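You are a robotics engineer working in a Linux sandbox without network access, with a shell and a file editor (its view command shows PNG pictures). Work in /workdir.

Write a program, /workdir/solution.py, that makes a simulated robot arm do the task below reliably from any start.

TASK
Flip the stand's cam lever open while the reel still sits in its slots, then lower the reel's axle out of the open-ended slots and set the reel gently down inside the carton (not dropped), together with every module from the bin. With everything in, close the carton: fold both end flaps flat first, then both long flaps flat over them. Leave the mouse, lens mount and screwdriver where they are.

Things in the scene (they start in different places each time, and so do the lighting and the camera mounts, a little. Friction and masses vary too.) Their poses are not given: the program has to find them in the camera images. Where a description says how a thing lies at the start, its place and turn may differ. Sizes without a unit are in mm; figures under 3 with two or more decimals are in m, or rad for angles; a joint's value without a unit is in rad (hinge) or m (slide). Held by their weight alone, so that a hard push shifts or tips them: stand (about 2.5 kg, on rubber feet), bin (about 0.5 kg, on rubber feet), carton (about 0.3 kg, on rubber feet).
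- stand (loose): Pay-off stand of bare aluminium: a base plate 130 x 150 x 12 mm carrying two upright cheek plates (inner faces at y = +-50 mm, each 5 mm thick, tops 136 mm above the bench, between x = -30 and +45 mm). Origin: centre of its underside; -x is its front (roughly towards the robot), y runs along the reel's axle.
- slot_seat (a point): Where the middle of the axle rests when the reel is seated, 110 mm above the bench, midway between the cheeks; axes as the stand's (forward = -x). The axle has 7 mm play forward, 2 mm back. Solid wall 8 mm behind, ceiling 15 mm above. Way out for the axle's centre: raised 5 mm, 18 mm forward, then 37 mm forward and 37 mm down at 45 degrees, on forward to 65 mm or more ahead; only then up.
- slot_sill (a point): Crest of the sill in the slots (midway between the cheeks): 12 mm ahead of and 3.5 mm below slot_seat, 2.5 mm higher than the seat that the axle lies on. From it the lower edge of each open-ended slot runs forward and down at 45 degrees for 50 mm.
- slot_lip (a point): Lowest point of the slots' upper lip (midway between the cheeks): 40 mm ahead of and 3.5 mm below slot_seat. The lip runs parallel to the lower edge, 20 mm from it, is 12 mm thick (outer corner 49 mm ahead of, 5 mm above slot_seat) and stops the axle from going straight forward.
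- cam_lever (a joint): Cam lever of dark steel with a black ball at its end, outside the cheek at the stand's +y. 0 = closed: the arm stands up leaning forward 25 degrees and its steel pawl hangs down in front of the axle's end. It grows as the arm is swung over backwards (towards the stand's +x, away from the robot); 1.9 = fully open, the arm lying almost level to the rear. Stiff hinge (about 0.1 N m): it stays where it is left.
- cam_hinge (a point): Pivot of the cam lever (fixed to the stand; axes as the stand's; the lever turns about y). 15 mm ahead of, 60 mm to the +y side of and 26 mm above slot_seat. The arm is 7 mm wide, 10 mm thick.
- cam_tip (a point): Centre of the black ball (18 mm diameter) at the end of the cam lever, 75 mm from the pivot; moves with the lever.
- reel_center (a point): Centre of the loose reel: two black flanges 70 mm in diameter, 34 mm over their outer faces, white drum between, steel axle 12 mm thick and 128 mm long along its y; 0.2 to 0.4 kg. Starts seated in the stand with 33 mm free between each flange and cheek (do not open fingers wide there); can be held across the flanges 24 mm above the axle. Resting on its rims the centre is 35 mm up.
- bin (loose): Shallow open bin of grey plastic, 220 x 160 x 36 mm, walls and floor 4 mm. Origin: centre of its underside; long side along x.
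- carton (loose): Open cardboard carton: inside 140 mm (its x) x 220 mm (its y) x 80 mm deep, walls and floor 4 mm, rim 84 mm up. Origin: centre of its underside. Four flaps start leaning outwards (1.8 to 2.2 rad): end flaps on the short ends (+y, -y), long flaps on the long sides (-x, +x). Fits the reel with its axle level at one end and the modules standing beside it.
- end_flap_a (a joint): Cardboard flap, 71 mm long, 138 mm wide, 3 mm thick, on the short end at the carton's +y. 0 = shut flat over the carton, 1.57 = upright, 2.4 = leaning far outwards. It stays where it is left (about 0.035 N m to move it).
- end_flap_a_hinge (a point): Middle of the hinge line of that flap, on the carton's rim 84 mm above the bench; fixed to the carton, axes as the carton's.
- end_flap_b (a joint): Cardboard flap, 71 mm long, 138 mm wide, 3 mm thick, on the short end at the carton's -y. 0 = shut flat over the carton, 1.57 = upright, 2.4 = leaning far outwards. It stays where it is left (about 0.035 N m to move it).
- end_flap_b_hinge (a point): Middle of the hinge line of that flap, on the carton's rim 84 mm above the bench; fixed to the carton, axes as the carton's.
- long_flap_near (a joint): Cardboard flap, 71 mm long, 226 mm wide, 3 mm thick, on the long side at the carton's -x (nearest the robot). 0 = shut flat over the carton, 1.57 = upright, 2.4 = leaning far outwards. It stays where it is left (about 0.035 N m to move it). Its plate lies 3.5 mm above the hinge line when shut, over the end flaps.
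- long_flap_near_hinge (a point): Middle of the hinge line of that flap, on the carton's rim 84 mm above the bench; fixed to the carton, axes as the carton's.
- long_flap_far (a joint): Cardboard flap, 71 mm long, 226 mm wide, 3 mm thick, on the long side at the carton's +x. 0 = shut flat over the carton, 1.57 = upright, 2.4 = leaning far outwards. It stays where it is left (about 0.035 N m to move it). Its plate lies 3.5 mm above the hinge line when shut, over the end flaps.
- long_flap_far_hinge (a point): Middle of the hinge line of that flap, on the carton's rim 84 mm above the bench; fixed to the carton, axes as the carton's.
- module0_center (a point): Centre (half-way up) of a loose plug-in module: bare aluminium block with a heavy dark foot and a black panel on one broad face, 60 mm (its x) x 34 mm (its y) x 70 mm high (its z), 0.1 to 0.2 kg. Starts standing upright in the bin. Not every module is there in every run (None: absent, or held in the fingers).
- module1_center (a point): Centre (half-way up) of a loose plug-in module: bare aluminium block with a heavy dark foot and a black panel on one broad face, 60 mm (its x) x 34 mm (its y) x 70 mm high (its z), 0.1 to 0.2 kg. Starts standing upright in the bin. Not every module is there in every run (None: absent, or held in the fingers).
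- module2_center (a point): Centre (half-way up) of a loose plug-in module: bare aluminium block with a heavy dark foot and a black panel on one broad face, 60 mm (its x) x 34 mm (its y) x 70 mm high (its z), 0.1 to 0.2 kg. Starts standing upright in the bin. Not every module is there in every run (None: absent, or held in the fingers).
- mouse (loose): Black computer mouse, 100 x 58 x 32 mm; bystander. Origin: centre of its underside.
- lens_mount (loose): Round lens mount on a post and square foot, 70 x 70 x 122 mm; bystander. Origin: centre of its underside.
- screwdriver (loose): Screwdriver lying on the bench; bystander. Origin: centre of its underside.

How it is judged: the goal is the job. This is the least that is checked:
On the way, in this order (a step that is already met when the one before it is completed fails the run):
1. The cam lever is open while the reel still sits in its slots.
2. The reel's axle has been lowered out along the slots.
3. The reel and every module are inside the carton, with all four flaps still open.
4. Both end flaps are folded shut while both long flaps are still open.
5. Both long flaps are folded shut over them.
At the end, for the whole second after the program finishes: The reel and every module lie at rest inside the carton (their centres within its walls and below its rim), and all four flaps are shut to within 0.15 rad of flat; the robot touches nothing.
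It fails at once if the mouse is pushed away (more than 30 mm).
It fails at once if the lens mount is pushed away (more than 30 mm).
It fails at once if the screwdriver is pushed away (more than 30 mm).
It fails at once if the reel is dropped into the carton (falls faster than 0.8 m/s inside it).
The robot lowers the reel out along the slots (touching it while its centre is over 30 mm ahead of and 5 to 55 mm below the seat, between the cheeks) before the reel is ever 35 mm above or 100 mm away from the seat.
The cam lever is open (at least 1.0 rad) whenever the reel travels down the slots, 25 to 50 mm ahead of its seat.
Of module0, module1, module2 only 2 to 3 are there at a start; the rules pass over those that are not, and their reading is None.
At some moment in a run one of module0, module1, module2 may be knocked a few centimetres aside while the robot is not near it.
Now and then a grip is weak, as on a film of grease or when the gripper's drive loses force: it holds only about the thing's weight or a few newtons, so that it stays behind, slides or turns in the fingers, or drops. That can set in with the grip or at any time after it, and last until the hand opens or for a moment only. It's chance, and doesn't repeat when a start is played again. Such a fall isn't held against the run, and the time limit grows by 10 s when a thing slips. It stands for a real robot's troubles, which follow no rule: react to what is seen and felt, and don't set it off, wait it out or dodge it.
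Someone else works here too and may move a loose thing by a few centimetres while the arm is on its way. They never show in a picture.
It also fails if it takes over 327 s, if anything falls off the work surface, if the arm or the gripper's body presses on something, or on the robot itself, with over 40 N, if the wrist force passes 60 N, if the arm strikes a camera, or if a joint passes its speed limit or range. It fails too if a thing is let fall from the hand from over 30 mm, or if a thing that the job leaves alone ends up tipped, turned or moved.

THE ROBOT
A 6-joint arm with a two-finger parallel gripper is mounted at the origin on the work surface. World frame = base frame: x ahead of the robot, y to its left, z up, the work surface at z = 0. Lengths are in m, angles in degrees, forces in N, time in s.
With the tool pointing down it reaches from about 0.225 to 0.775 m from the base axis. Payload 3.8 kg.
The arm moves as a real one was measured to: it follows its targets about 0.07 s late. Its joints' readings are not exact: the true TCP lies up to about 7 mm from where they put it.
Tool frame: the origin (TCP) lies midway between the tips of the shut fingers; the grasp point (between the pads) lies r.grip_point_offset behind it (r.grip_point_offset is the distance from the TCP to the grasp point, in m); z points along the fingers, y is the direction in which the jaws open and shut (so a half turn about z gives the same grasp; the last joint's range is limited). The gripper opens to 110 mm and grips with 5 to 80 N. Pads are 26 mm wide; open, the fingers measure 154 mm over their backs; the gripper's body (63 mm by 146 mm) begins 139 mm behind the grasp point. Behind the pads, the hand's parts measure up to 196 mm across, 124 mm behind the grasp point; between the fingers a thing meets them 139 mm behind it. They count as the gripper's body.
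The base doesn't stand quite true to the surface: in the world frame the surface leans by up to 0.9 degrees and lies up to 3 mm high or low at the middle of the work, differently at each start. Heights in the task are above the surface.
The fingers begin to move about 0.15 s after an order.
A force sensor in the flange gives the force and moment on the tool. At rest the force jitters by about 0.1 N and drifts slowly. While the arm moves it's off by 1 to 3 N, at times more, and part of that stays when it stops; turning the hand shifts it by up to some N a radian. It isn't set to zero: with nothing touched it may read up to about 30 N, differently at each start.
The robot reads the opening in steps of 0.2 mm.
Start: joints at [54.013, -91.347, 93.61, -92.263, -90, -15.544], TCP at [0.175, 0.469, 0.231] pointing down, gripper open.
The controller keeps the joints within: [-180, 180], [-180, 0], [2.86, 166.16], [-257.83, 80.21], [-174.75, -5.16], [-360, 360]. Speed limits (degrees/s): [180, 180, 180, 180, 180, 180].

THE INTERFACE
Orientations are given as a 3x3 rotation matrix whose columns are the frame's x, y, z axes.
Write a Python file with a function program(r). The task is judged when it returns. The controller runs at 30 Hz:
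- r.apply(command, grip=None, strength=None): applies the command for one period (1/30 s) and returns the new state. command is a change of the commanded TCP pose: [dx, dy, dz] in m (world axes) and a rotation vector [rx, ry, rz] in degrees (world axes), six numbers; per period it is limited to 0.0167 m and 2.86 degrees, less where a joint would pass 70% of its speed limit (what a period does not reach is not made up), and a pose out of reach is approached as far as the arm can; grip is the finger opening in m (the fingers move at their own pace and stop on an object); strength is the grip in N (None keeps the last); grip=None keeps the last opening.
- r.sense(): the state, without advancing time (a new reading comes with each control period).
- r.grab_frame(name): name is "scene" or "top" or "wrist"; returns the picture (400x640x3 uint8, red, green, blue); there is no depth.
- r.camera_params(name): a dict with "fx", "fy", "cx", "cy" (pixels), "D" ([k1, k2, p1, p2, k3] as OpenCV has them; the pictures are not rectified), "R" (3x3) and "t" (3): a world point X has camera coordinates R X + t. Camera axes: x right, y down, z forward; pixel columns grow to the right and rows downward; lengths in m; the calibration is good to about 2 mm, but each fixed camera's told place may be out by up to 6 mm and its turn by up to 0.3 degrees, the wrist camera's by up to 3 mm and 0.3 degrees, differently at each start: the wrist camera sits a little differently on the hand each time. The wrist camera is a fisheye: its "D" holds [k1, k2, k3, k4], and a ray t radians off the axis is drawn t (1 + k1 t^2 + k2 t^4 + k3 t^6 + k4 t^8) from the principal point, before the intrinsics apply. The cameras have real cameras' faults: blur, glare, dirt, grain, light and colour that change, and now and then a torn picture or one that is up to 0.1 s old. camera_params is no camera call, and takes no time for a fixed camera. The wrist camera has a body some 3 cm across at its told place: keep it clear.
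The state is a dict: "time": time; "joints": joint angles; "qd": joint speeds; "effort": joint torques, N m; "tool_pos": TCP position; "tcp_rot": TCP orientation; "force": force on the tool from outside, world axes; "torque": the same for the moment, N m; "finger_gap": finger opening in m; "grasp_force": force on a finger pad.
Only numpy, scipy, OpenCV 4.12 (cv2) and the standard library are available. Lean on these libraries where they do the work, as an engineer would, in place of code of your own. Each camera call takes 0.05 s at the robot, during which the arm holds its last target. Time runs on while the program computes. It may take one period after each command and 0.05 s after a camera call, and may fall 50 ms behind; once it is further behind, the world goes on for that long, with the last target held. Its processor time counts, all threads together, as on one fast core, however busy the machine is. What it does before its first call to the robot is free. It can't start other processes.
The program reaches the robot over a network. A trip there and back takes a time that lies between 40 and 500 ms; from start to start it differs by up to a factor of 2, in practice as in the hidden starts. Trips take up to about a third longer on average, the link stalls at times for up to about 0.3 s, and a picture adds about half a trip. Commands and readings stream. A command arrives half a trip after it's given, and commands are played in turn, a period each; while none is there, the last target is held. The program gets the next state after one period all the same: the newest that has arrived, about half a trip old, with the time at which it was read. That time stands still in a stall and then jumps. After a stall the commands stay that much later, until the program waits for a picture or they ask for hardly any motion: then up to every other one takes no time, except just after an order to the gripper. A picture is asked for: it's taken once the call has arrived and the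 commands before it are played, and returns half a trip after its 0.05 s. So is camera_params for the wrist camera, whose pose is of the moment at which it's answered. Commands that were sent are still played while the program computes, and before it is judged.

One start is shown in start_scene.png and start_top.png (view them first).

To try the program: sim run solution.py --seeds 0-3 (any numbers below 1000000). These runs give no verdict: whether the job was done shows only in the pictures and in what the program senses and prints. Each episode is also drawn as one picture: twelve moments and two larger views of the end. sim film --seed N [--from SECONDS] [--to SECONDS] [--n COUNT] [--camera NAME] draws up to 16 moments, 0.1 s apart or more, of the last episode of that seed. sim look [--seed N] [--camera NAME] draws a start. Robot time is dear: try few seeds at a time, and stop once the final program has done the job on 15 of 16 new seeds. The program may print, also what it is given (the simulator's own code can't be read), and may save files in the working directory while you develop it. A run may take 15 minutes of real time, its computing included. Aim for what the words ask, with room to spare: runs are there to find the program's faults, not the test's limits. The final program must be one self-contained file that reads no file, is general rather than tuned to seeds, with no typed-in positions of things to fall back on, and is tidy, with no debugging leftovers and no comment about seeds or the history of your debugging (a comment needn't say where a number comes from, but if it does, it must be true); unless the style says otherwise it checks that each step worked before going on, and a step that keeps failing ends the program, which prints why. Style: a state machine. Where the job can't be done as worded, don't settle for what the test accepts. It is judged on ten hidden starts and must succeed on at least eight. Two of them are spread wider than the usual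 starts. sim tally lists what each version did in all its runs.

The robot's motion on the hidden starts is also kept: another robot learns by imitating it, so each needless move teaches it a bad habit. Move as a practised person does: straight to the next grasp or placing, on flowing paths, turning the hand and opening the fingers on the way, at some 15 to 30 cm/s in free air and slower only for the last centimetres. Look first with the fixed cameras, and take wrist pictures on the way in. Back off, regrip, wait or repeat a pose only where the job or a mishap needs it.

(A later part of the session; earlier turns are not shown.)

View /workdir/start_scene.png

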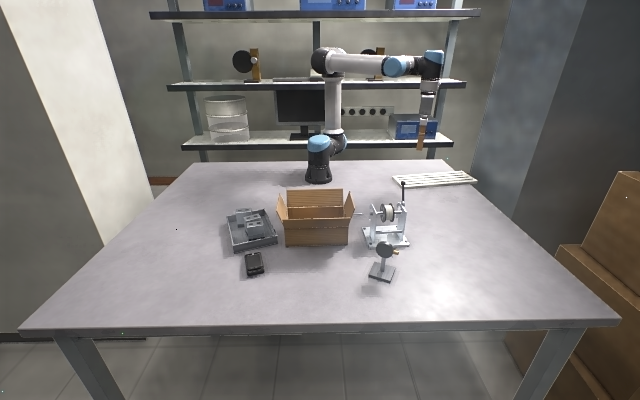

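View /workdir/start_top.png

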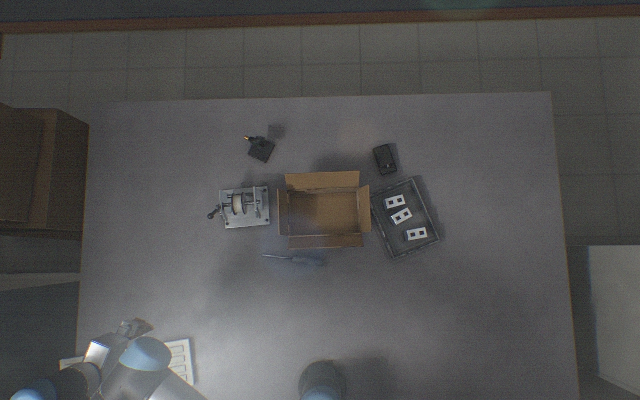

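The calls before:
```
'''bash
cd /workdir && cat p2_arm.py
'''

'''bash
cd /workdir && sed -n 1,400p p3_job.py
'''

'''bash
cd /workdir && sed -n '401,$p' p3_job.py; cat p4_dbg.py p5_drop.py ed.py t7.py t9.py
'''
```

```text


# ---------------------------------------------------------------- motion

PERIOD = 1 / 30
LAG_PERIODS = 7         # about how long a command takes to show in the readings
FAST, NEAR, SLOW, TOUCH = 0.26, 0.12, 0.06, 0.01
TURN_RATE = 65 * DEG
TOOL_DOWN = np.diag([-1.0, 1.0, -1.0])


class Slip(Exception):
    """The thing in the fingers is gone."""


class Bump(Exception):
    """The hand met something that it should not have."""


class Stuck(Exception):
    """The job cannot go on."""


def hand_pose(position, yaw, lean=0.0):
    return np.array([*position, yaw, lean, 0.0])


def speed_at_reach(pose):
    """The hand's speed limit, which falls as the elbow straightens (the arm's links as its readings give them)."""
    wrist = np.hypot(np.sqrt(max(pose[0] ** 2 + pose[1] ** 2 - 0.134 ** 2, 0)) - 0.1, pose[2] + 0.178)
    elbow = np.arccos(np.clip((wrist ** 2 - 0.425 ** 2 - 0.392 ** 2) / (2 * 0.425 * 0.392), -1, 1))
    return max(0.3 * elbow, 0.04)


class Arm:
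    """Streams smooth paths of the hand's pose and watches the wrist force and the grip."""

    def __init__(self, robot):
        self.robot = robot
        self.state = robot.sense()
        self.pose = self.measured()
        self.forces = deque([self.state["force"]], maxlen=12)
        self.held_width = None

    def measured(self):
        angles = Rotation.from_matrix(self.state["tcp_rot"] @ TOOL_DOWN).as_euler("ZYX")
        return np.r_[self.state["tool_pos"], angles]

    def step(self, pose, **gripper):
        rotation = Rotation.from_matrix(pose_frame(pose)[:3, :3] @ pose_frame(self.pose)[:3, :3].T)
        self.state = self.robot.apply(np.r_[pose[:3] - self.pose[:3], rotation.as_rotvec(degrees=True)], **gripper)
        self.pose = pose
        self.forces.append(self.state["force"])

    def hold(self, seconds):
        for _ in range(round(seconds / PERIOD)):
            self.step(self.pose)

    def has_slipped(self):
        return self.held_width is not None and self.state["finger_gap"] < self.held_width - 4 * MM

    def trajectory(self, path, blend):
        """Poses, one per period, through (pose, speed) waypoints, with corners and speed changes rounded."""
        poses, times = [self.pose], [0.0]
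        for pose, speed in path:
            pieces = int(np.linalg.norm(pose[:3] - poses[-1][:3]) / 0.03) + 1
            change = (pose - poses[-1]) / pieces
            for _ in range(pieces):
                poses.append(poses[-1] + change)
                times.append(times[-1] + max(np.linalg.norm(change[:3]) / min(speed, speed_at_reach(poses[-1])),
                                             np.linalg.norm(change[3:]) / TURN_RATE, 1e-6))
        ticks = np.arange(-blend / 2, times[-1] + blend / 2 + PERIOD, PERIOD).clip(0, times[-1])
        window = np.hanning(2 * round(blend / PERIOD / 2) + 1)
        return convolve1d(interp1d(times, poses, axis=0)(ticks), window / window.sum(), axis=0, mode="nearest")[1:]

    def follow(self, path, blend=0.5, limit=18.0, after=0.0, until=None, **gripper):
        """Run a path. Returns True if `until` ended it early; raises Slip or Bump on a mishap.

        An order to the gripper goes out once the hand is `after` away from where it started.
        """
        start, rest = self.pose, None
        poses = self.trajectory(path, blend)
        for k, pose in enumerate(poses):
            velocity = pose - self.pose
            if np.linalg.norm(pose[:3] - start[:3]) >= after or k == len(poses) - 1:
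                self.step(pose, **gripper)
                gripper = {}
            else:
                self.step(pose)
            if until is not None and until():
                return True
            if self.has_slipped():
                self.brake(velocity)
                raise Slip()
            if k == LAG_PERIODS:
                rest = np.median(list(self.forces)[-3:], 0)
            force = 0 if rest is None else self.state["force"] - rest
            if np.linalg.norm(force) > limit:
                self.back_to(self.measured() + np.r_[2 * MM * unit(force), 0, 0, 0])
                self.hold(0.3)
                raise Bump(f"{np.linalg.norm(force):.0f} N at the wrist")
        return False

    def brake(self, velocity):
        """Come to a stop; on the way down, go back instead, since the lost thing is right below."""
        if velocity[2] < -0.7 * np.linalg.norm(velocity[:3]):
            self.back_to(self.measured())
        else:
            for share in np.linspace(1, 0, 7)[1:]:
                self.step(self.pose + share * velocity)

    def back_to(self, pose):
        for way in self.trajectory([(pose, NEAR)], 0.14):
            self.step(way)

    def touch_down(self, path, early, late, **options):
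        """Run a path and creep on down to a touch, expected from `early` above its end to `late` below.

        Returns whether the touch was felt.
        """
        end = path[-1][0]

        def felt():
            lift, offset = np.array(self.forces)[:, 2], self.state["tool_pos"] - end[:3]
            there = offset[2] < early and np.linalg.norm(offset[:2]) < 5 * MM and self.pose[2] < end[2] + early
            return there and lift[-1] - np.median(lift[:-2]) > (2.5 if offset[2] < MM else 5.0)

        touched = self.follow(path + [(end - np.r_[late * UP, 0, 0, 0], TOUCH)], until=felt, **options)
        for _ in range(LAG_PERIODS):
            if not touched:
                self.step(self.pose)
                touched = felt()
        if touched:
            self.back_to(self.measured())
        return touched

    def work_fingers(self, opening, strength=None):
        """Open or shut the fingers and wait until they have stopped. Returns the gap."""
        start = self.state["finger_gap"]
        gaps = deque(maxlen=3)
        self.step(self.pose, grip=opening, strength=strength)
        for _ in range(round(1.5 / PERIOD)):
            self.step(self.pose)
            gaps.append(self.state["finger_gap"])
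            if len(gaps) == 3 and abs(gaps[-1] - start) > 2 * MM and np.ptp(gaps) < 0.7 * MM:
                break
        return gaps[-1]

    def grasp(self, width, strength):
        """Shut the fingers; True if they now hold something of about this width."""
        gap = self.work_fingers(0.0, strength)
        self.held_width = gap if abs(gap - width) < 5 * MM else None
        return self.held_width is not None

    def release(self, opening):
        self.held_width = None
        self.work_fingers(opening)


def clearance(hands, opening, points, load=()):
    """Least room, for each of several hand poses, between the points and the hand as it comes straight down.

    `load` lists what the hand carries as boxes (centre along x, half length, half width, lowest height).
    """
    hands, points = np.asarray(hands, np.float32), points.astype(np.float32)
    dx, dy = (points[:, axis] - hands[:, axis, None] for axis in (0, 1))
    cos, sin = np.cos(hands[:, 3, None]), np.sin(hands[:, 3, None])
    along, across = dx * cos + dy * sin, np.abs(dy * cos - dx * sin)
    height = points[:, 2] - hands[0, 2]
    half_length = np.where(height > 115 * MM, 33 * MM, PAD_HALF_WIDTH * MM)
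    half_width = opening / 2 + np.interp(height / MM, FINGER_BACK + [125], FINGER_THICKNESS + [46]) * MM
    room = np.inf
    for centre, length, width, lowest in [(0.0, half_length, half_width, 0.0), *load]:
        beside = np.maximum(np.abs(along - np.float32(centre)) - np.float32(length), across - np.float32(width))
        room = np.minimum(room, np.maximum(beside, np.where(height < lowest, 2 * (lowest - height), -1).astype(np.float32)).min(1))
    return room
```

```text


# ---------------------------------------------------------------- the job

BENCH = (0.2, -0.62), (0.82, 0.62)
OVER_LEVER, OVER_FLAPS = 230 * MM, 172 * MM         # heights at which the bare fingertips pass over things
INSIDE = np.array([70, 110]) * MM                   # half the carton's inner size
REEL_WIDTH, REEL_GRIP_HEIGHT, MODULE_GRIP_DEPTH = 34 * MM, 13 * MM, 25 * MM
WAY_OUT = np.array([(0, 5.5), (17.5, 5.5), (55, -32), (72, -32)]) * MM   # the axle, ahead of and above its seat
LEVER_OPEN = 1.86
END_FLAPS, LONG_FLAPS = (0, 1), (2, 3)


class Thing:
    """The reel or a module."""

    def __init__(self, model, pose, confirmed=True):
        self.model, self.pose = model, pose
        self.confirmed = confirmed      # seen from close by
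        self.missed = 0                 # looks in a row that did not show it
        self.placed_at = None           # where it was set down, relative to the carton
        self.repack = False             # in the carton, but in the way

    @property
    def is_reel(self):
        return self.model is REEL

    @property
    def stands(self):
        return not self.is_reel and np.abs(self.pose[4:6]).max() < 12 * DEG

    def top(self):
        return self.model.corners(self.pose)[:, 2].max()


def raised(pose, height):
    return np.r_[pose[:2], height, pose[3:]]


def relative(base, pose):
    """A pose as seen from a level one."""
    return np.r_[moved(np.linalg.inv(pose_frame(base)), pose[:3]), pose[3] - base[3], pose[4:6]]


def absolute(base, pose):
    return np.r_[moved(pose_frame(base), pose[:3]), pose[3] + base[3], pose[4:6]]


def planes_of(shapes):
    return [solid for model, q in shapes for solid in model.planes(q)]


def ridges_of(shapes):
    return np.concatenate([model.ridges(q) for model, q in shapes])


def shapes_of(things):
    return [(thing.model, thing.pose) for thing in things]


def edge_strength(view):
    return np.minimum(np.linalg.norm(view.gradients[..., :2], axis=2), 4)


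class Job:
    """A state machine: each state is a method that checks its own work and returns the next state."""

    def __init__(self, robot):
        self.robot, self.arm = robot, Arm(robot)
        self.troubles = Counter()
        self.stand = self.carton = self.bin = self.first_top = None
        self.things = []            # the reel, once off its stand, and the modules; not the one in the hand
        self.load = None            # the thing in the hand; its pose is relative to the hand
        self.picked_at = None       # the hand's pose when it took the load
        self.lost = None            # a thing that fell or vanished
        self.view_blocked = False   # the last look into the carton did not show all that it should
        self.pressed = set()        # flaps that were felt to lie flat
        self.fixed = {name: robot.camera_params(name) for name in ("top", "scene")}
        self.wrist = robot.camera_params("wrist")
        self.mount = np.linalg.inv(frame(self.wrist["t"], self.wrist["R"]) @ pose_frame(self.arm.pose))

    def run(self):
        state = self.survey
        while state is not None:
            print(f"{self.arm.state['time']:6.1f} s  {state.__name__}")
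            try:
                state = state()
            except Slip:
                self.trouble("keeping hold of a thing", 7)
                self.lost, self.load, self.arm.held_width = self.load, None, None
                self.lost.pose = absolute(self.arm.measured(), self.lost.pose)
                state = self.find_lost
            except Bump as bump:
                print(f"          bumped: {bump}")
                self.trouble(f"moving freely in {state.__name__}", 5)
                state = self.after_bump(state)

    def after_bump(self, state):
        """Every way on from a bump begins with a fresh look."""
        if self.load and self.load.is_reel and np.linalg.norm(self.axle_from_seat()) < 0.11:
            return self.check_slots
        checks = {self.fold_end_flaps: self.check_end_flaps, self.fold_long_flaps: self.check_long_flaps}
        return checks.get(state, state)

    def trouble(self, what, allowed=4):
        """Note a failure, and give up when the same one keeps coming."""
        self.troubles[what] += 1
        print(f"          trouble {what}")
        if self.troubles[what] >= allowed:
            raise Stuck(f"failed {allowed} times at {what}")

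    # ------------------------------------------------------------ what is where

    def in_carton(self, pose, margin=0.0):
        offset = turn([0, 0, -self.carton[3]])[:2, :2] @ (pose[:2] - self.carton[:2])
        return bool((np.abs(offset) < INSIDE + margin).all())

    def contents(self):
        return [thing for thing in self.things if self.in_carton(thing.pose)]

    def to_pack(self):
        """The things still to be taken; those that lie in the way in the carton go first."""
        in_the_way = [t for t in self.contents() if t.repack or t.top() > self.carton[2] + RIM + 2 * MM]
        return in_the_way or [thing for thing in self.things if not self.in_carton(thing.pose)]

    def module_count(self):
        return sum(not thing.is_reel for thing in self.things + [self.load, self.lost] if thing)

    def carried(self):
        return [(self.load.model, absolute(self.arm.pose, self.load.pose))] if self.load else []

    def fixtures(self):
        return [(CARTON, self.carton), (STAND, self.stand), (BIN, self.bin)]

    def axle_from_seat(self):
        """How far the carried reel is ahead of and above its seat."""
        x, _, z = relative(self.stand, self.carried()[0][1])[:3] - SEAT
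        return np.array([-x, z])

    # ------------------------------------------------------------ looking

    def fixed_view(self, name, frames=1):
        picture = sum(self.robot.grab_frame(name).astype(np.float32) for _ in range(frames)) / frames
        return View(picture, self.fixed[name])

    def wrist_view(self):
        self.arm.hold(0.1)
        picture = self.robot.grab_frame("wrist")
        self.arm.state = self.robot.sense()
        hand = self.arm.pose = self.arm.measured()
        if self.arm.has_slipped():
            raise Slip()
        cover = hand_model(self.arm.state["finger_gap"]).planes(hand)
        return View(picture, self.wrist, pose_frame(hand) @ self.mount, cover)

    def calibrate_wrist(self):
        """Correct the camera's place on the hand by where it sees the fingers."""
        view = View(self.robot.grab_frame("wrist"), self.wrist, self.mount)
        hand = hand_model(self.arm.state["finger_gap"])
        fingers = Model([solid for solid in hand.solids if solid.tone == BROWN], hand.spread)
        shift, score = refine([view], fingers, np.zeros(6), reaches=(4, 2.5, 1.5, 1))
        if score > 0.2:
            self.mount[:3, 3] -= shift[:3]

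    def see_load(self, view):
        """Update how the load sits in the fingers, in case it slid or turned."""
        view, model, pose = view.from_hand(self.arm.pose), self.load.model, self.load.pose
        about_jaws = 4 if abs(np.cos(pose[3])) > 0.7 else 5
        spread = np.array([0.01, 0.001, 0.01, 0.01, 0.005, 0.005])
        spread[about_jaws] = 1e-4 if self.load.is_reel else 0.05
        fit, score = refine([view], model, pose, reaches=(4, 2.5, 1.5, 1), spread=spread)
        if score < (0.42 if self.load.is_reel else 0.6):
            tilts = (0,) if self.load.is_reel else np.arange(-40, 41, 10)
            for guess, _ in search(view, model, turned(pose, tilts, about_jaws), 32 * MM, axes=(0, 2))[:3]:
                other, other_score = refine([view], model, guess, reaches=(4, 2.5, 1.5, 1), spread=spread)
                if other_score > score + 0.05:
                    fit, score = other, other_score
        if score > 0.25:
            self.load.pose = fit

    def see_carton(self, view, lowest=(None,) * 4):
        """Update the carton, with its contents, and each flap for which a lowest likely angle is given."""
        others = planes_of(self.carried() + shapes_of(self.contents()))
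        carton = track(view, CARTON, self.carton, others, least=0.3)
        if carton is None:
            return False
        if any(low is not None for low in lowest):
            for flap, low in enumerate(lowest):
                if low is not None:
                    carton = scan_joint([view], CARTON, carton, flap, low, 2.45, others)
            carton = refine([view], CARTON, carton, others, reaches=(2.5, 1))[0]
        carton[6:] = carton[6:].clip(0, 2.45)
        for thing in self.contents():
            thing.pose = absolute(carton, relative(self.carton, thing.pose))
        self.carton = carton
        return True

    def see_things(self, view, centre, half):
        """Update the things round a place, take up any new module, and count the misses."""
        others = planes_of([(CARTON, self.carton)] + self.carried())
        near = [t for t in self.things if np.abs(t.pose[:2] - centre[:2]).max() < half
                and self.in_carton(t.pose) == self.in_carton(centre)]
        for thing in near:
            thing.missed += 1
        standing = [t for t in self.things if t.stands and self.in_carton(t.pose) == self.in_carton(centre)]
        found = [q for q in standing_modules(view, centre, half, self.carton[2], others)
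                 if self.in_carton(q) == self.in_carton(centre)]
        new = set(range(len(found)))
        if found and standing:
            apart = cdist([t.pose[:2] for t in standing], [q[:2] for q in found])
            for i, j in zip(*linear_sum_assignment(np.sqrt(apart))):
                if apart[i, j] < 0.11:
                    standing[i].pose, standing[i].missed, standing[i].confirmed = found[j], 0, True
                    new.remove(j)
        for j in new:
            taken = any(np.linalg.norm(t.pose[:2] - found[j][:2]) < 30 * MM for t in self.things)
            if self.module_count() < 3 and not taken:
                self.things.append(Thing(MODULE, found[j]))
        for thing in near:
            if thing.missed:
                rest = planes_of(shapes_of(t for t in near if t is not thing and not t.missed))
                pose = track(view, thing.model, thing.pose, others + rest, 8 * MM, 0.42, (-4, 0, 4))
                if pose is None and not thing.stands:
                    pose = track(view, thing.model, thing.pose, others + rest, 45 * MM, 0.35, np.arange(-24, 25, 8))
                if pose is not None:
                    thing.pose, thing.missed = pose, 0

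    # ------------------------------------------------------------ planning

    def way_to(self, pose, height):
        """Waypoints up to a safe height, across with the hand turning, and on to the pose."""
        here, path = self.arm.pose, []
        if here[2] < height:
            path += [(raised(here, min(here[2] + 12 * MM, height)), NEAR), (raised(here, height), FAST)]
        if pose[2] < height:
            path.append((raised(pose, height), FAST))
        return path + [(pose, FAST)]

    def way_over(self, pose):
        """As way_to, passing over the flaps with the load, unless the whole way is within the carton."""
        within = self.in_carton(self.arm.pose) and self.in_carton(pose)
        return self.way_to(pose, pose[2] if within else self.carton[2] + OVER_FLAPS + self.hang() * 1.25)

    def way_down(self, pose, clear):
        """Waypoints from a look to a grasp: in line by the height `clear`, then straight down."""
        return [(raised(pose, min(clear, self.arm.pose[2])), FAST), (raised(pose, pose[2] + 12 * MM), NEAR), (pose, SLOW)]

    def hang(self):
        """How far the load reaches below the fingertips."""
        return -self.load.model.corners(self.load.pose)[:, 2].min() if self.load else 0.0

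    def ball_grasp(self, angle):
        """The hand pose that pinches the lever's ball when the lever is at this angle."""
        ball_centre = LEVER_PIVOT + turn([0, angle - LEVER_LEAN, 0]) @ (LEVER_LENGTH * UP)
        return hand_pose(moved(pose_frame(self.stand), ball_centre) - 9 * MM * UP, self.stand[3])

    def grasps(self, thing):
        """The ways to grip a thing from above, as (merit, hand pose, width, opening, room)."""
        axes = pose_frame(thing.pose)[:3, :3].T
        if thing.is_reel:
            tilted = abs(axes[1, 2]) > 0.2
            height = thing.pose[2] + REEL_GRIP_HEIGHT + 8 * MM * tilted
            ways = [(axes[1], REEL_WIDTH, 40 * MM if tilted else 18 * MM)]
        else:
            height = max(thing.top() - MODULE_GRIP_DEPTH, 2 * thing.pose[2] - thing.top() + 14 * MM)
            ways = [(axis, width, 14 * MM) for axis, width in zip(axes, MODULE_SIZE) if abs(axis[2]) < 0.6]
        points = ridges_of(self.fixtures() + shapes_of(t for t in self.things if t is not thing))
        options = []
        for axis, width, spare in ways:
            turn_needed = wrap(np.arctan2(-axis[0], axis[1]) - self.carton[3], np.pi)
            hand = hand_pose([*thing.pose[:2], height], self.carton[3] + turn_needed)
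            room = clearance([hand], width + spare, points)[0]
            spare -= np.clip(2 * (3 * MM - room), 0, spare - 7 * MM)
            merit = (min(room, 4 * MM) + 0.15 * width - 0.02 * abs(axis[2])
                     - 0.01 * hand[0] - 0.001 * abs(turn_needed) - 0.01 * thing.missed)
            options.append((merit, hand, width, width + spare, room))
        return options

    def choose_grasp(self):
        """The thing to take next, and how: the freest, gripped the long way, nearest first."""
        options = [(*grasp, thing) for thing in self.to_pack() for grasp in self.grasps(thing)]
        _, hand, width, opening, _, thing = max(options, key=lambda option: option[0])
        return thing, hand, width, opening

    def choose_place(self):
        """Where to let go, as a hand pose relative to the carton, and the room there.

        The reel goes askew at the end by the stand and the modules abreast at the other, far side first.
        """
        parts = [moved(pose_frame(self.load.pose), solid.vertices) for solid in self.load.model.solids]
        load = [((p[:, 0].max() + p[:, 0].min()) / 2, np.ptp(p[:, 0]) / 2, np.abs(p[:, 1]).max(), p[:, 2].min())
                for p in (parts[1:] if self.load.is_reel else [np.concatenate(parts)])]
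        points = ridges_of([(CARTON, np.r_[np.zeros(6), self.carton[6:]])]
                           + [(t.model, relative(self.carton, t.pose)) for t in self.contents()])
        points = points[points[:, 2] > 3 * FLOOR]
        reel_end = np.sign(relative(self.carton, self.stand)[1])
        side = np.copysign(1, self.arm.pose[3] - self.carton[3])
        if self.load.is_reel:
            yaws, wanted, pull = [55 * DEG * side], 11 * MM, np.array([0, reel_end])
        else:
            wanted = (8.5 if self.module_count() >= 3 else 14) * MM
            yaws, pull = [0, 90 * DEG * side], np.array([0.7, -reel_end])

        def best(xs, ys, turns):
            hands = np.array([(x, y, FLOOR + self.hang(), a, 0, 0) for x in xs for y in ys for a in turns])
            room = clearance(hands, self.arm.held_width + 8 * MM, points, load)
            merit = 20 * np.minimum(room, wanted) + 0.1 * room + hands[:, :2] @ pull - 0.03 * np.abs(hands[:, 3])
            return hands[merit.argmax()], room[merit.argmax()]

        coarse, _ = best(np.arange(-48, 49, 4) * MM, np.arange(-84, 85, 8) * MM, yaws)
        fine = np.arange(-6, 7) * MM
        return best(coarse[0] + fine, coarse[1] + fine, [coarse[3]])

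    def next_step(self):
        return self.take_thing if self.to_pack() else self.check_contents

    # ------------------------------------------------------------ states: the stand

    def survey(self):
        """Find the carton, the stand, the bin and the modules with the fixed cameras."""
        top, scene = self.fixed_view("top", 2), self.fixed_view("scene")
        plan = Plan(top, *BENCH, 60 * MM)
        guess = [*plan.spots(top.brownness, 0.2, 1)[0], 0, 0, 0, 0, 2, 2, 2, 2]
        carton = search(top, CARTON, turned(guess, np.arange(-21, 22, 7)), 70 * MM)[0][0]
        for flap in range(4):
            carton = scan_joint([top], CARTON, carton, flap, 1.7, 2.4)
        self.carton, carton_score = refine([top, scene], CARTON, carton)
        bench, others = self.carton[2], CARTON.planes(self.carton)

        def best(model, joints, turns, places):
            guesses = [search(top, model, turned([*p, bench, 0, 0, 0, *joints], turns), 60 * MM)[0] for p in places]
            return refine([top, scene], model, max(guesses, key=lambda guess: guess[1])[0], others)

        spots = [p for p in plan.spots(edge_strength(top), 0.12, 8) if np.linalg.norm(p - self.carton[:2]) > 0.15]
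        self.stand, stand_score = best(LOADED_STAND, [0.08], np.arange(-24, 25, 8), spots)
        spots = [p for p in spots if np.linalg.norm(p - self.stand[:2]) > 0.15]
        self.bin, bin_score = best(BIN, [], np.arange(-42, 43, 7), spots[:3])
        self.bin[2] = bench
        self.things = [Thing(MODULE, q, False) for q in standing_modules(top, self.bin, 0.14, bench, others)[:3]]
        if carton_score < 0.35 or stand_score < 0.2 or bin_score < 0.25 or not self.things:
            self.trouble("finding the carton, the stand and the bin with its modules")
            return self.survey
        self.first_top = top
        self.calibrate_wrist()
        return self.open_lever

    def open_lever(self):
        """Pinch the ball and swing the lever over; the look for the reel then shows whether it is open."""
        look = absolute(self.stand, np.array([-70 * MM, 50 * MM, OVER_LEVER + 4 * MM, 0, 0, 0]))
        self.arm.follow(self.way_to(look, look[2]), grip=46 * MM)
        view = self.wrist_view()
        stand = track(view, LOADED_STAND, self.stand, half=60 * MM, least=0.35)
        if stand is None:
            self.trouble("seeing the stand")
            return self.open_lever
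        stand = scan_joint([view], LOADED_STAND, stand, 0, -0.1, 2.0)
        self.stand = refine([view], LOADED_STAND, stand, reaches=(1.5, 1))[0]

        pinch = self.ball_grasp(self.stand[6])
        self.arm.follow([(raised(pinch, pinch[2] + 28 * MM), NEAR), (pinch, NEAR)], blend=0.4, limit=10)
        try:
            if abs(self.arm.work_fingers(0.0, 10) - 18 * MM) < 5 * MM:
                swing = np.linspace(self.stand[6], LEVER_OPEN, 16)
                self.arm.follow([(self.ball_grasp(angle), 0.11) for angle in swing], blend=0.3, limit=14)
                self.stand[6] = LEVER_OPEN
        finally:
            self.arm.work_fingers(30 * MM)
        return self.take_reel

    def take_reel(self):
        """Check the lever, then grip the reel across its flanges."""
        height = OVER_FLAPS + 5 * MM if self.stand[6] > 1.7 else OVER_LEVER
        look = absolute(self.stand, np.array([-8 * MM, 0, height, 0, 0, 0]))
        opening = REEL_WIDTH + 18 * MM
        self.arm.follow(self.way_to(look, look[2]), grip=opening, after=25 * MM)
        view = self.wrist_view()
        stand = track(view, LOADED_STAND, self.stand, least=0.3)
        if stand is None:
            self.trouble("seeing the stand")
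            return self.take_reel
        self.stand = scan_joint([view], LOADED_STAND, stand, 0, -0.1, 2.0)
        if self.stand[6] < 1.5:
            self.trouble("opening the lever")
            return self.open_lever
        reel = self.seated_reel(view)
        if reel is None:
            self.trouble("seeing the reel in its seat")
            return self.take_reel

        grasp = hand_pose(reel[:3] + REEL_GRIP_HEIGHT * UP, self.stand[3])
        self.arm.follow(self.way_down(grasp, reel[2] + 45 * MM), blend=0.4, limit=10)
        if not self.arm.grasp(REEL_WIDTH, 20):
            self.arm.release(opening)
            self.trouble("gripping the reel")
            return self.take_reel
        self.load = Thing(REEL, np.r_[-REEL_GRIP_HEIGHT * UP, 0, 0, 0])
        return self.lower_out

    def seated_reel(self, view):
        seat, cheeks = absolute(self.stand, np.r_[SEAT, 0, 0, 0]), STAND.planes(self.stand)
```

```text
        guess = search(view, REEL, [seat], 7 * MM, cheeks)[0][0]
        reel, score = refine([view], REEL, guess, cheeks, spread=[0.004, 0.004, 0.0003, 0.01, 1e-4, 0.005])
        return reel if score > 0.3 else None

    def lower_out(self):
        """Lead the axle over the sill and down the middle of the slots, stopping at any contact."""
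        now = self.axle_from_seat()
        ahead = [np.array([now[0], np.interp(now[0], *WAY_OUT.T)])] + [p for p in WAY_OUT if p[0] > now[0] + 4 * MM]
        axes = pose_frame(self.stand)[:3, :3] * (-1, 1, 1)
        path = [(self.arm.pose + np.r_[axes[:, ::2] @ (point - now), 0, 0, 0], SLOW if k else SLOW / 2)
                for k, point in enumerate(ahead)]
        self.arm.follow(path, blend=0.2, limit=8)
        return self.stow

    def check_slots(self):
        """After a contact, see where the axle really is; grip anew if it still lies in its seat."""
        view = self.wrist_view()
        self.see_load(view)
        stand = track(view, STAND, self.stand, planes_of(self.carried()), 15 * MM, 0.35, (-3, 0, 3))
        self.stand = self.stand if stand is None else stand
        ahead, above = self.axle_from_seat()
        if ahead < 8 * MM and above < 3 * MM:
            self.arm.release(REEL_WIDTH + 18 * MM)
            self.load = None
            return self.take_reel
        return self.lower_out

    # ------------------------------------------------------------ states: packing

    def take_thing(self):
        """Come in just over the next thing, look, and grip it."""
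        thing, hand, _, opening = self.choose_grasp()
        inside = self.in_carton(thing.pose)
        look = raised(hand, max(thing.top(), self.carton[2] + 74 * MM) + (55 if inside else 32) * MM)
        if thing.missed or not thing.stands:
            look = self.overview(thing.pose, hand[3])
        self.arm.follow(self.way_over(look), grip=opening, after=np.linalg.norm(look[:3] - self.arm.pose[:3]) / 2)
        view = self.wrist_view()
        if inside:
            self.see_carton(view)
        self.see_things(view, thing.pose, 0.14)
        if thing.missed > 1:
            self.things.remove(thing)
            self.lost = thing
            return self.find_lost
        if not self.to_pack():
            return self.check_contents
        thing, hand, width, opening = self.choose_grasp()
        if thing.missed or np.linalg.norm(hand[:2] - self.arm.pose[:2]) > 0.1:
            self.trouble("seeing the next thing where it was", 8)
            return self.take_thing

        clear = max(look[2] - 10 * MM if look[2] < self.carton[2] + OVER_FLAPS else self.carton[2] + 0.16, hand[2] + 20 * MM)
        self.arm.follow(self.way_down(hand, clear), blend=0.4, limit=10, grip=opening)
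        if not self.arm.grasp(width, 20 if thing.is_reel else 14):
            self.arm.release(opening)
            self.trouble("gripping a thing", 6)
            return self.take_thing
        self.things.remove(thing)
        self.load, self.picked_at = thing, hand
        thing.pose, thing.repack = relative(hand, thing.pose), False
        if thing.is_reel:
            thing.pose[3:] = 0
        return self.stow

    def overview(self, pose, yaw):
        """A hand pose above the flaps from which the wrist camera sees a place past the fingers."""
        place = pose[:2] - 70 * MM * np.array([np.cos(yaw), np.sin(yaw)])
        place *= np.clip(np.linalg.norm(place), 0.26, 0.76) / np.linalg.norm(place)
        return hand_pose([*place, self.carton[2] + OVER_FLAPS + 8 * MM + self.hang()], yaw)

    def stow(self):
        """Bring the load in over the rim, look, and set it down by feel."""
        place, _ = self.choose_place()
        hover = np.r_[0.45 * place[:2], RIM + 16 * MM + self.hang(), place[3], 0, 0]
        hover[0] -= 15 * MM * any(not thing.is_reel for thing in self.contents())
        hover = absolute(self.carton, hover)
        if self.view_blocked:
            hover = self.overview(self.carton, self.carton[3])
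        self.arm.follow(self.way_over(hover))
        view = self.wrist_view()
        self.see_load(view)
        seen = self.see_carton(view, [1.5] * 4 if self.troubles else [None] * 4)
        if seen:
            self.see_things(view, self.carton, 0.12)
        self.view_blocked = not seen or any(thing.missed == 1 and not thing.is_reel for thing in self.contents())
        if self.view_blocked:
            self.trouble("seeing into the carton", 6)
            return self.stow
        place, room = self.choose_place()
        if room < 1.5 * MM:
            return self.make_room
        target = absolute(self.carton, place)
        lined_up = raised(target, min(self.arm.pose[2] - 4 * MM, target[2] + 0.17))
        self.set_down([(lined_up, NEAR * 1.5)], target)
        self.things[-1].placed_at = relative(self.carton, self.things[-1].pose)
        return self.next_step()

    def set_down(self, path, target):
        """Lower the load onto the floor, easing the grip so that it gives on touching, and let go."""
        path = path + [(raised(target, target[2] + 22 * MM), NEAR), (raised(target, target[2] + 4 * MM), SLOW)]
        easing = np.linalg.norm(path[-2][0][:3] - self.arm.pose[:3])
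        if not self.arm.touch_down(path, 30 * MM, 24 * MM, blend=0.4, after=easing, strength=8 if self.load.is_reel else 6):
            print("          the floor was not felt")
        thing, self.load = self.load, None
        thing.pose = absolute(target, thing.pose)
        self.things.append(thing)
        self.arm.release(self.arm.held_width + 8 * MM)

    def make_room(self):
        """Put the load back where it came from, so that whatever has shifted in the carton can be packed anew."""
        self.trouble("finding room in the carton")

        def shift(thing):
            here = relative(self.carton, thing.pose)
            return 1.0 if thing.placed_at is None else np.linalg.norm(here[:2] - thing.placed_at[:2])

        if self.picked_at is None or self.in_carton(self.picked_at) or not self.contents():
            raise Stuck("there is no room left in the carton")
        max(self.contents(), key=shift).repack = True
        self.set_down(self.way_over(raised(self.picked_at, self.picked_at[2] + 80 * MM)), self.picked_at)
        return self.take_thing

    def find_lost(self):
        """Look for the lost thing where it fell, then wherever the top camera shows something new."""
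        thing, rests = self.lost, REEL_RESTS if self.lost.is_reel else MODULE_RESTS
        for place in self.likely_places(thing):
            look = self.overview(place, self.carton[3])
            look[2] += 25 * MM
            self.arm.follow(self.way_to(look, look[2]), grip=0.11, after=0.09)
            view = self.wrist_view()
            if thing.is_reel and np.linalg.norm(place[:2] - self.stand[:2]) < 0.15:
                stand = track(view, STAND, self.stand, least=0.35)
                self.stand = self.stand if stand is None else stand
                if self.seated_reel(view) is not None:
                    self.lost = None
                    return self.take_reel
            if self.in_carton(place, 0.15):
                self.see_carton(view, [1.0] * 4)
            if np.linalg.norm(place[:2] - self.bin[:2]) < 0.25:
                found = track(view, BIN, self.bin, planes_of([(CARTON, self.carton)] + shapes_of(self.things)), least=0.35)
                self.bin = self.bin if found is None else raised(found, self.carton[2])
            found = self.search_view(view, rests, place)
            if found is not None:
                thing.model, thing.pose = found
                thing.missed, thing.confirmed, thing.placed_at, self.lost = 0, True, None, None
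                self.things.append(thing)
                more = any(not self.in_carton(t.pose) for t in self.things)
                free = max(grasp[-1] for grasp in self.grasps(thing)) > -2 * MM
                thing.repack = self.in_carton(thing.pose) and more and free
                return self.next_step()
            if not thing.confirmed:
                self.lost = None
                return self.next_step()
        self.trouble("finding a lost thing", 3)
        return self.find_lost

    def likely_places(self, thing):
        yield thing.pose[:2]
        if thing.is_reel and np.linalg.norm(thing.pose[:2] - self.stand[:2]) < 0.15:
            yield moved(pose_frame(self.stand), [-0.24, 0, 0])[:2]
        aside = hand_pose([0.2, np.copysign(0.42, -thing.pose[1]), 0.25], self.carton[3] - np.copysign(0.5, thing.pose[1]))
        self.arm.follow(self.way_to(raised(np.r_[0.4, aside[1] / 2, aside[2:]], 0.25), 0.25) + [(aside, FAST)])
        top = self.fixed_view("top", 2)
        new = edge_strength(top) - cv2.dilate(edge_strength(self.first_top), np.ones((3, 3)))
        for place in Plan(top, (0.1, -0.7), (0.85, 0.7), 40 * MM).spots(new.clip(0), 0.07, 6):
            known = any(np.linalg.norm(place - t.pose[:2]) < 30 * MM for t in self.things)
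            if not known and 0.2 < np.linalg.norm(place) < 0.82 and np.linalg.norm(place - aside[:2]) > 0.3:
                yield place

    def search_view(self, view, rests, place):
        """The model and pose of a thing in the view that is none of the known ones, or None."""
        others = planes_of([(CARTON, self.carton), (STAND, self.stand)] + shapes_of(self.things))

        def is_taken(pose):
            return any(np.linalg.norm(t.pose[:3] - pose[:3]) < 28 * MM for t in self.things)

        if rests is MODULE_RESTS:
            found = standing_modules(view, place, 0.14, self.carton[2], CARTON.planes(self.carton))
            fresh = [q for q in found if not is_taken(q)]
            if fresh:
                return MODULE, min(fresh, key=lambda q: np.linalg.norm(q[:2] - place))
        floors = [FLOOR] + [FLOOR + 70 * MM] * (self.in_carton(place, 0.05) and bool(self.contents()))
        for floor in floors:
            found = find_fallen(view, rests, place, self.carton[2] + floor, others, is_taken)
            if found is not None and found[0] > 0.4:
                return found[1:]
        return None

    # ------------------------------------------------------------ states: closing

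    def look_at_flaps(self, lowest):
        """Rise over the carton, shutting the fingers, and look at it. Returns the view."""
        look = absolute(self.carton, np.array([-45 * MM, 0, OVER_FLAPS + 6 * MM, 0, 0, 0]))
        self.arm.follow(self.way_to(look, look[2] - 6 * MM), grip=0.0, strength=20, after=70 * MM)
        while True:
            view = self.wrist_view()
            if self.see_carton(view, lowest):
                return view
            self.trouble("seeing the carton")

    def check_contents(self):
        """Before closing: everything is in and below the rim, and no module is left in the bin."""
        view = self.look_at_flaps([1.0] * 4)
        self.see_things(view, self.carton, 0.12)
        for thing in self.contents():
            if thing.missed and not thing.is_reel:
                self.things.remove(thing)
                found = self.search_view(view, MODULE_RESTS, self.carton[:2])
                thing.model, thing.pose = found or (thing.model, thing.pose)
                self.things.append(thing)
        if self.module_count() < 3 and not self.troubles["emptying the bin"]:
            left = standing_modules(self.fixed_view("top"), self.bin, 0.14, self.carton[2], CARTON.planes(self.carton))
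            for pose in [q for q in left if not self.in_carton(q)][:1]:
                self.trouble("emptying the bin")
                self.things.append(Thing(MODULE, pose, False))
        return self.take_thing if self.to_pack() else self.fold_end_flaps

    def fold(self, flap):
        """Come down behind a flap with shut fingers, sweep it over its hinge and press it flat."""
        hinge, start = pose_frame(self.carton) @ FLAP_FRAMES[flap], self.carton[6 + flap]
        face, radius = (FLAP_PLANE[flap] + 1.5) * MM, 56 * MM
        overlap = np.clip(FLAP_LENGTH * np.sin(start) - 46 * MM, 9 * MM, 14 * MM)
        # The long flaps meet the fingers' edges, the end flaps their sloping backs.
        lead, slope = (PAD_HALF_WIDTH * MM, 0.0) if flap in LONG_FLAPS else (2 * MM, 0.4)

        def touching(angle, distance, along, lower=0.0, gap=0.0):
            inward = distance * np.cos(angle) - face * np.sin(angle) - lead - slope * lower - gap
            return hand_pose(moved(hinge, [along, inward, distance * np.sin(angle) + face * np.cos(angle) - lower]),
                             self.carton[3])

        if start > 1.3:
            entries = [(along, touching(start, FLAP_LENGTH, along, overlap, gap))
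                       for gap in (9 * MM, 5 * MM) for along in np.array([0, 25, -25, 48, -48]) * MM]
            room = [clearance([entry], 0.0, STAND.ridges(self.stand))[0] for _, entry in entries]
            along, entry = entries[np.argmax(np.minimum(room, 7 * MM))]
        else:
            along, entry = 0.0, touching(start + 0.25, radius, 0.0)
        path = self.way_to(raised(entry, entry[2] + 22 * MM), self.carton[2] + OVER_FLAPS) + [(entry, NEAR)]
        path += [(touching(angle, FLAP_LENGTH, along, overlap), NEAR) for angle in np.arange(start, np.pi / 2, -0.15)]
        path += [(touching(angle, radius, along), 1.2 * NEAR) for angle in np.arange(1.35, 0.3, -0.15) if angle < start + 0.2]
        path.append((touching(0.09, radius, along), SLOW))
        if self.arm.touch_down(path, 4 * MM, 12 * MM, blend=0.3, limit=16):
            self.pressed.add(flap)
        self.carton[6 + flap] = 0.0

    def unshut(self, flaps):
        """Those of the flaps that were not both felt and seen to be flat, nearest first."""
        def distance(flap):
            return np.linalg.norm(moved(pose_frame(self.carton), FLAP_FRAMES[flap][:3, 3]) - self.arm.pose[:3])

        return sorted((flap for flap in flaps if flap not in self.pressed or self.carton[6 + flap] > 0.45), key=distance)

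    def fold_end_flaps(self):
        for flap in self.unshut(END_FLAPS):
            self.fold(flap)
        return self.check_end_flaps

    def check_end_flaps(self):
        self.look_at_flaps([0, 0, None, None])
        if self.unshut(END_FLAPS):
            self.trouble("folding the end flaps")
            return self.fold_end_flaps
        return self.fold_long_flaps

    def fold_long_flaps(self):
        for flap in self.unshut(LONG_FLAPS):
            self.fold(flap)
        return self.check_long_flaps

    def check_long_flaps(self):
        self.look_at_flaps([None, None, 0, 0])
        if self.unshut(LONG_FLAPS):
            self.trouble("folding the long flaps")
            return self.fold_long_flaps
        return None


def program(r):
    try:
        Job(r).run()
        print("Done: the carton is packed and closed.")
    except Stuck as reason:
        print(f"Stopped: {reason}.")


import pickle as _pk, traceback as _tb, time as _tm
_program = program
_LOG = dict(steps=[], pics=[], fits=[], marks=[])
_JOB = []
_run = Job.run
def _jrun(self): _JOB.append(self); return _run(self)
Job.run = _jrun
class _R:
    def __init__(s, r): s.r = r; s.grip_point_offset = r.grip_point_offset
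    def sense(s): return s.r.sense()
    def camera_params(s, n): return s.r.camera_params(n)
    def apply(s, c, **k):
        s.k = k.get('strength') or getattr(s, 'k', 0)
        st = s.r.apply(c, **k)
        s.w = getattr(s, 'w', 0) + 1 if _JOB and _JOB[0].arm.held_width and 0.5 < st['grasp_force'] < .75 * s.k else 0
        if s.w == 3: print(f"            touch WEAK {st['time']:.1f} {st['grasp_force']:.1f}/{s.k}")
        _LOG['steps'].append((np.array(c), k, st)); return st
    def grab_frame(s, n): return s.r.grab_frame(n)
_vi = View.__init__
def _vinit(self, picture, params, pose=None, cover=()):
    _vi(self, picture, params, pose, cover); self.n = len(_LOG['pics'])
    _LOG['pics'].append((np.uint8(picture), params, pose, list(cover), _LOG['steps'][-1][2]['time'] if _LOG['steps'] else 0))
View.__init__ = _vinit
_rf = refine
def refine(views, model, start, *a, **k):
    q, s = _rf(views, model, start, *a, **k)
    name = [n for n, m in globals().items() if m is model]
    _LOG['fits'].append((views[0].n if views[0].eye[2]>.25 else -views[0].n, name[0] if name else None, q.copy(), s)); return q, s
_sl = Job.see_load
def _seeload(self, v):
    p = self.load.pose.copy(); _sl(self, v); d = self.load.pose - p
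    print(f"            touch load {d[0]*1e3:.1f} {d[2]*1e3:.1f} {np.degrees(np.abs(d[4:]).max()):.0f} s{_LOG['fits'][-1][3]:.2f}")
Job.see_load = _seeload
_td = Arm.touch_down
def _touch(self, path, *a, **k):
    n = len(_LOG['steps']); res = _td(self, path, *a, **k)
    F = np.array([s[2]['force'][2] for s in _LOG['steps'][-25:]])
    _LOG['marks'].append(('touch', len(_LOG['steps']), path[-1][0].copy()))
    print(f"            touch {res} dz {(self.pose[2]-path[-1][0][2])*1e3:.1f} F {F.max()-np.median(F[:8]):.1f}"); return res
Arm.touch_down = _touch
def program(r):
    n = '%d' % (abs(r.camera_params('top')['t'][0]) * 1e9 % 1e6); print('ID', n)
    try: _program(_R(r))
    except Exception: print(_tb.format_exc())
    finally: _pk.dump(_LOG, open(f'data/r{n}.pkl', 'wb'))
_rng = None
_ap = _R.apply
_st = dict(n=0, t=0, done=False, left=0)
def _apply(s, c, **k):
    global _rng
    J = _JOB[0] if _JOB else None
    if _rng is None:
        _rng = np.random.default_rng(int(abs(s.r.camera_params('top')['t'][0]) * 1e9) + _SALT)
        _st['which'] = _rng.choice(_WHICH); _st['when'] = _rng.integers(*_WHEN) + (55 if _st['which'] == 1 and _rng.random() < .6 else 0)
    if J and J.load is not None:
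        if _st['t'] == 0: _st['n'] += 1
        _st['t'] += 1
        if not _st['done'] and _st['n'] == _st['which'] and _st['t'] >= _st['when']:
            _st['done'] = True; _st['left'] = 7; k = dict(k, grip=J.arm.held_width + .008)
            print(f"            touch DROP#{_st['n']} {J.arm.state['time']:.1f} at {(J.arm.pose[:3]*1e3).round()}")
    else: _st['t'] = 0
    if _st['left']:
        _st['left'] -= 1
        if not _st['left']: k = dict(k, grip=0.0)
    return _ap(s, c, **k)
_R.apply = _apply
_ff = find_fallen
def find_fallen(*a):
    f = _ff(*a); print('            touch fallen', f and (round(f[0], 2), (f[2][:3]*1e3).round(), np.degrees(f[2][3:]).round())); return f
_SALT, _WHICH, _WHEN = 0, [1, 2, 3], (8, 85)
class F:
    def __init__(s,f): s.f=f; s.t=open(f).read()
    def __enter__(s): return s
    def __exit__(s,*a):
        if a[0] is None: open(s.f,'w').write(s.t)
    def __call__(s,a,b):
        assert a in s.t,a
        s.t=s.t.replace(a,b)
    def between(s,a,b,new):
        i=s.t.index(a);j=s.t.index(b,i);s.t=s.t[:i]+new+s.t[j:]
import pickle,numpy as np,collections
from solution import *
import dv;dv.Outline=Outline
acc=collections.defaultdict(list);ims=[]
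for s in (0,1,2,3,4,5,6,9,10):
    G=pickle.load(open(f'data/run{s}.pkl','rb'))
    n,name,q,sc=[f for f in G['fits'] if f[0]<0 and f[1]=='REEL'][0]
    im,p,pose,cover,t=G['pics'][-n];v=View(im,p,pose,cover)
    st=min((x[2] for x in G['steps']),key=lambda x:abs(x['time']-t));hand=np.r_[st['tool_pos'],Rotation.from_matrix(st['tcp_rot']@TOOL_DOWN).as_euler('ZYX')];v=v.from_hand(hand)
    q0=np.array([0,0,-.013,0,0,0]);qf,sf=refine([v],REEL,q0,spread=[.02,.002,.03,.01,1e-5,.005],reaches=(4,2.5,1.5,1));print(s,(qf[:3]*1e3).round(1),round(sf,2))
    q,_=refine([v],REEL,q0,spread=[.02,.002,1e-5,.01,1e-5,1e-5],reaches=(3,2,1.5))
    o=Outline(v,REEL,q,spacing=1);d,w=o.offsets(2);L=o.local*1e3;r=np.hypot(L[:,0],L[:,2]);y=np.abs(L[:,1])
    px=v.pixel_size(q[:3])*1e3;c=v.project(np.array([q[:3]]))[0]
    oy=np.sign(o.pixels[:,0]-c[0])*o.normals[:,0];ox=np.sign(o.pixels[:,1]-c[1])*o.normals[:,1]
    for key,(m,out) in dict(axle_end=((y>63.9)&(np.abs(oy)>.8),oy),axle_side=((r<6.1)&(y<63)&(np.abs(ox)>.8),ox),fl_out=((y>16.9)&(r>33)&(np.abs(oy)>.8),oy),fl_in=((np.abs(y-14)<.1)&(r>33)&(np.abs(oy)>.8),oy),drum_end=((np.abs(y-14)<.1)&(r<30)&(r>27)&(np.abs(oy)>.8),oy),drum=((y<13)&(r>27)&(np.abs(ox)>.8),ox),rim=((r>33)&(np.abs(ox)>.7),ox)).items():
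        m=m&(w>.3)
        if m.any(): acc[key].append(np.median((d*np.sign(out))[m])*px)
    if len(ims)<6: ims.append(dv.draw(im,v,[(REEL,q)],h=95))
for k,a in acc.items(): print(k,np.median(a).round(2),np.std(a).round(2),len(a))
dv.sheet(ims,3)
import pickle,numpy as np,cProfile,pstats,sys,time
import solution as S
class R:
    def __init__(s,d): s.d=d
    def sense(s): return s.d['s']
    def camera_params(s,n): return s.d[n+'_p']
    def grab_frame(s,n): return s.d[n][0]
if __name__=='__main__':
  j=S.Job(R(pickle.load(open('data/s1.pkl','rb'))))
  cProfile.run('j.survey()','prof');pstats.Stats('prof').sort_stats('cumtime').print_stats(28)
```

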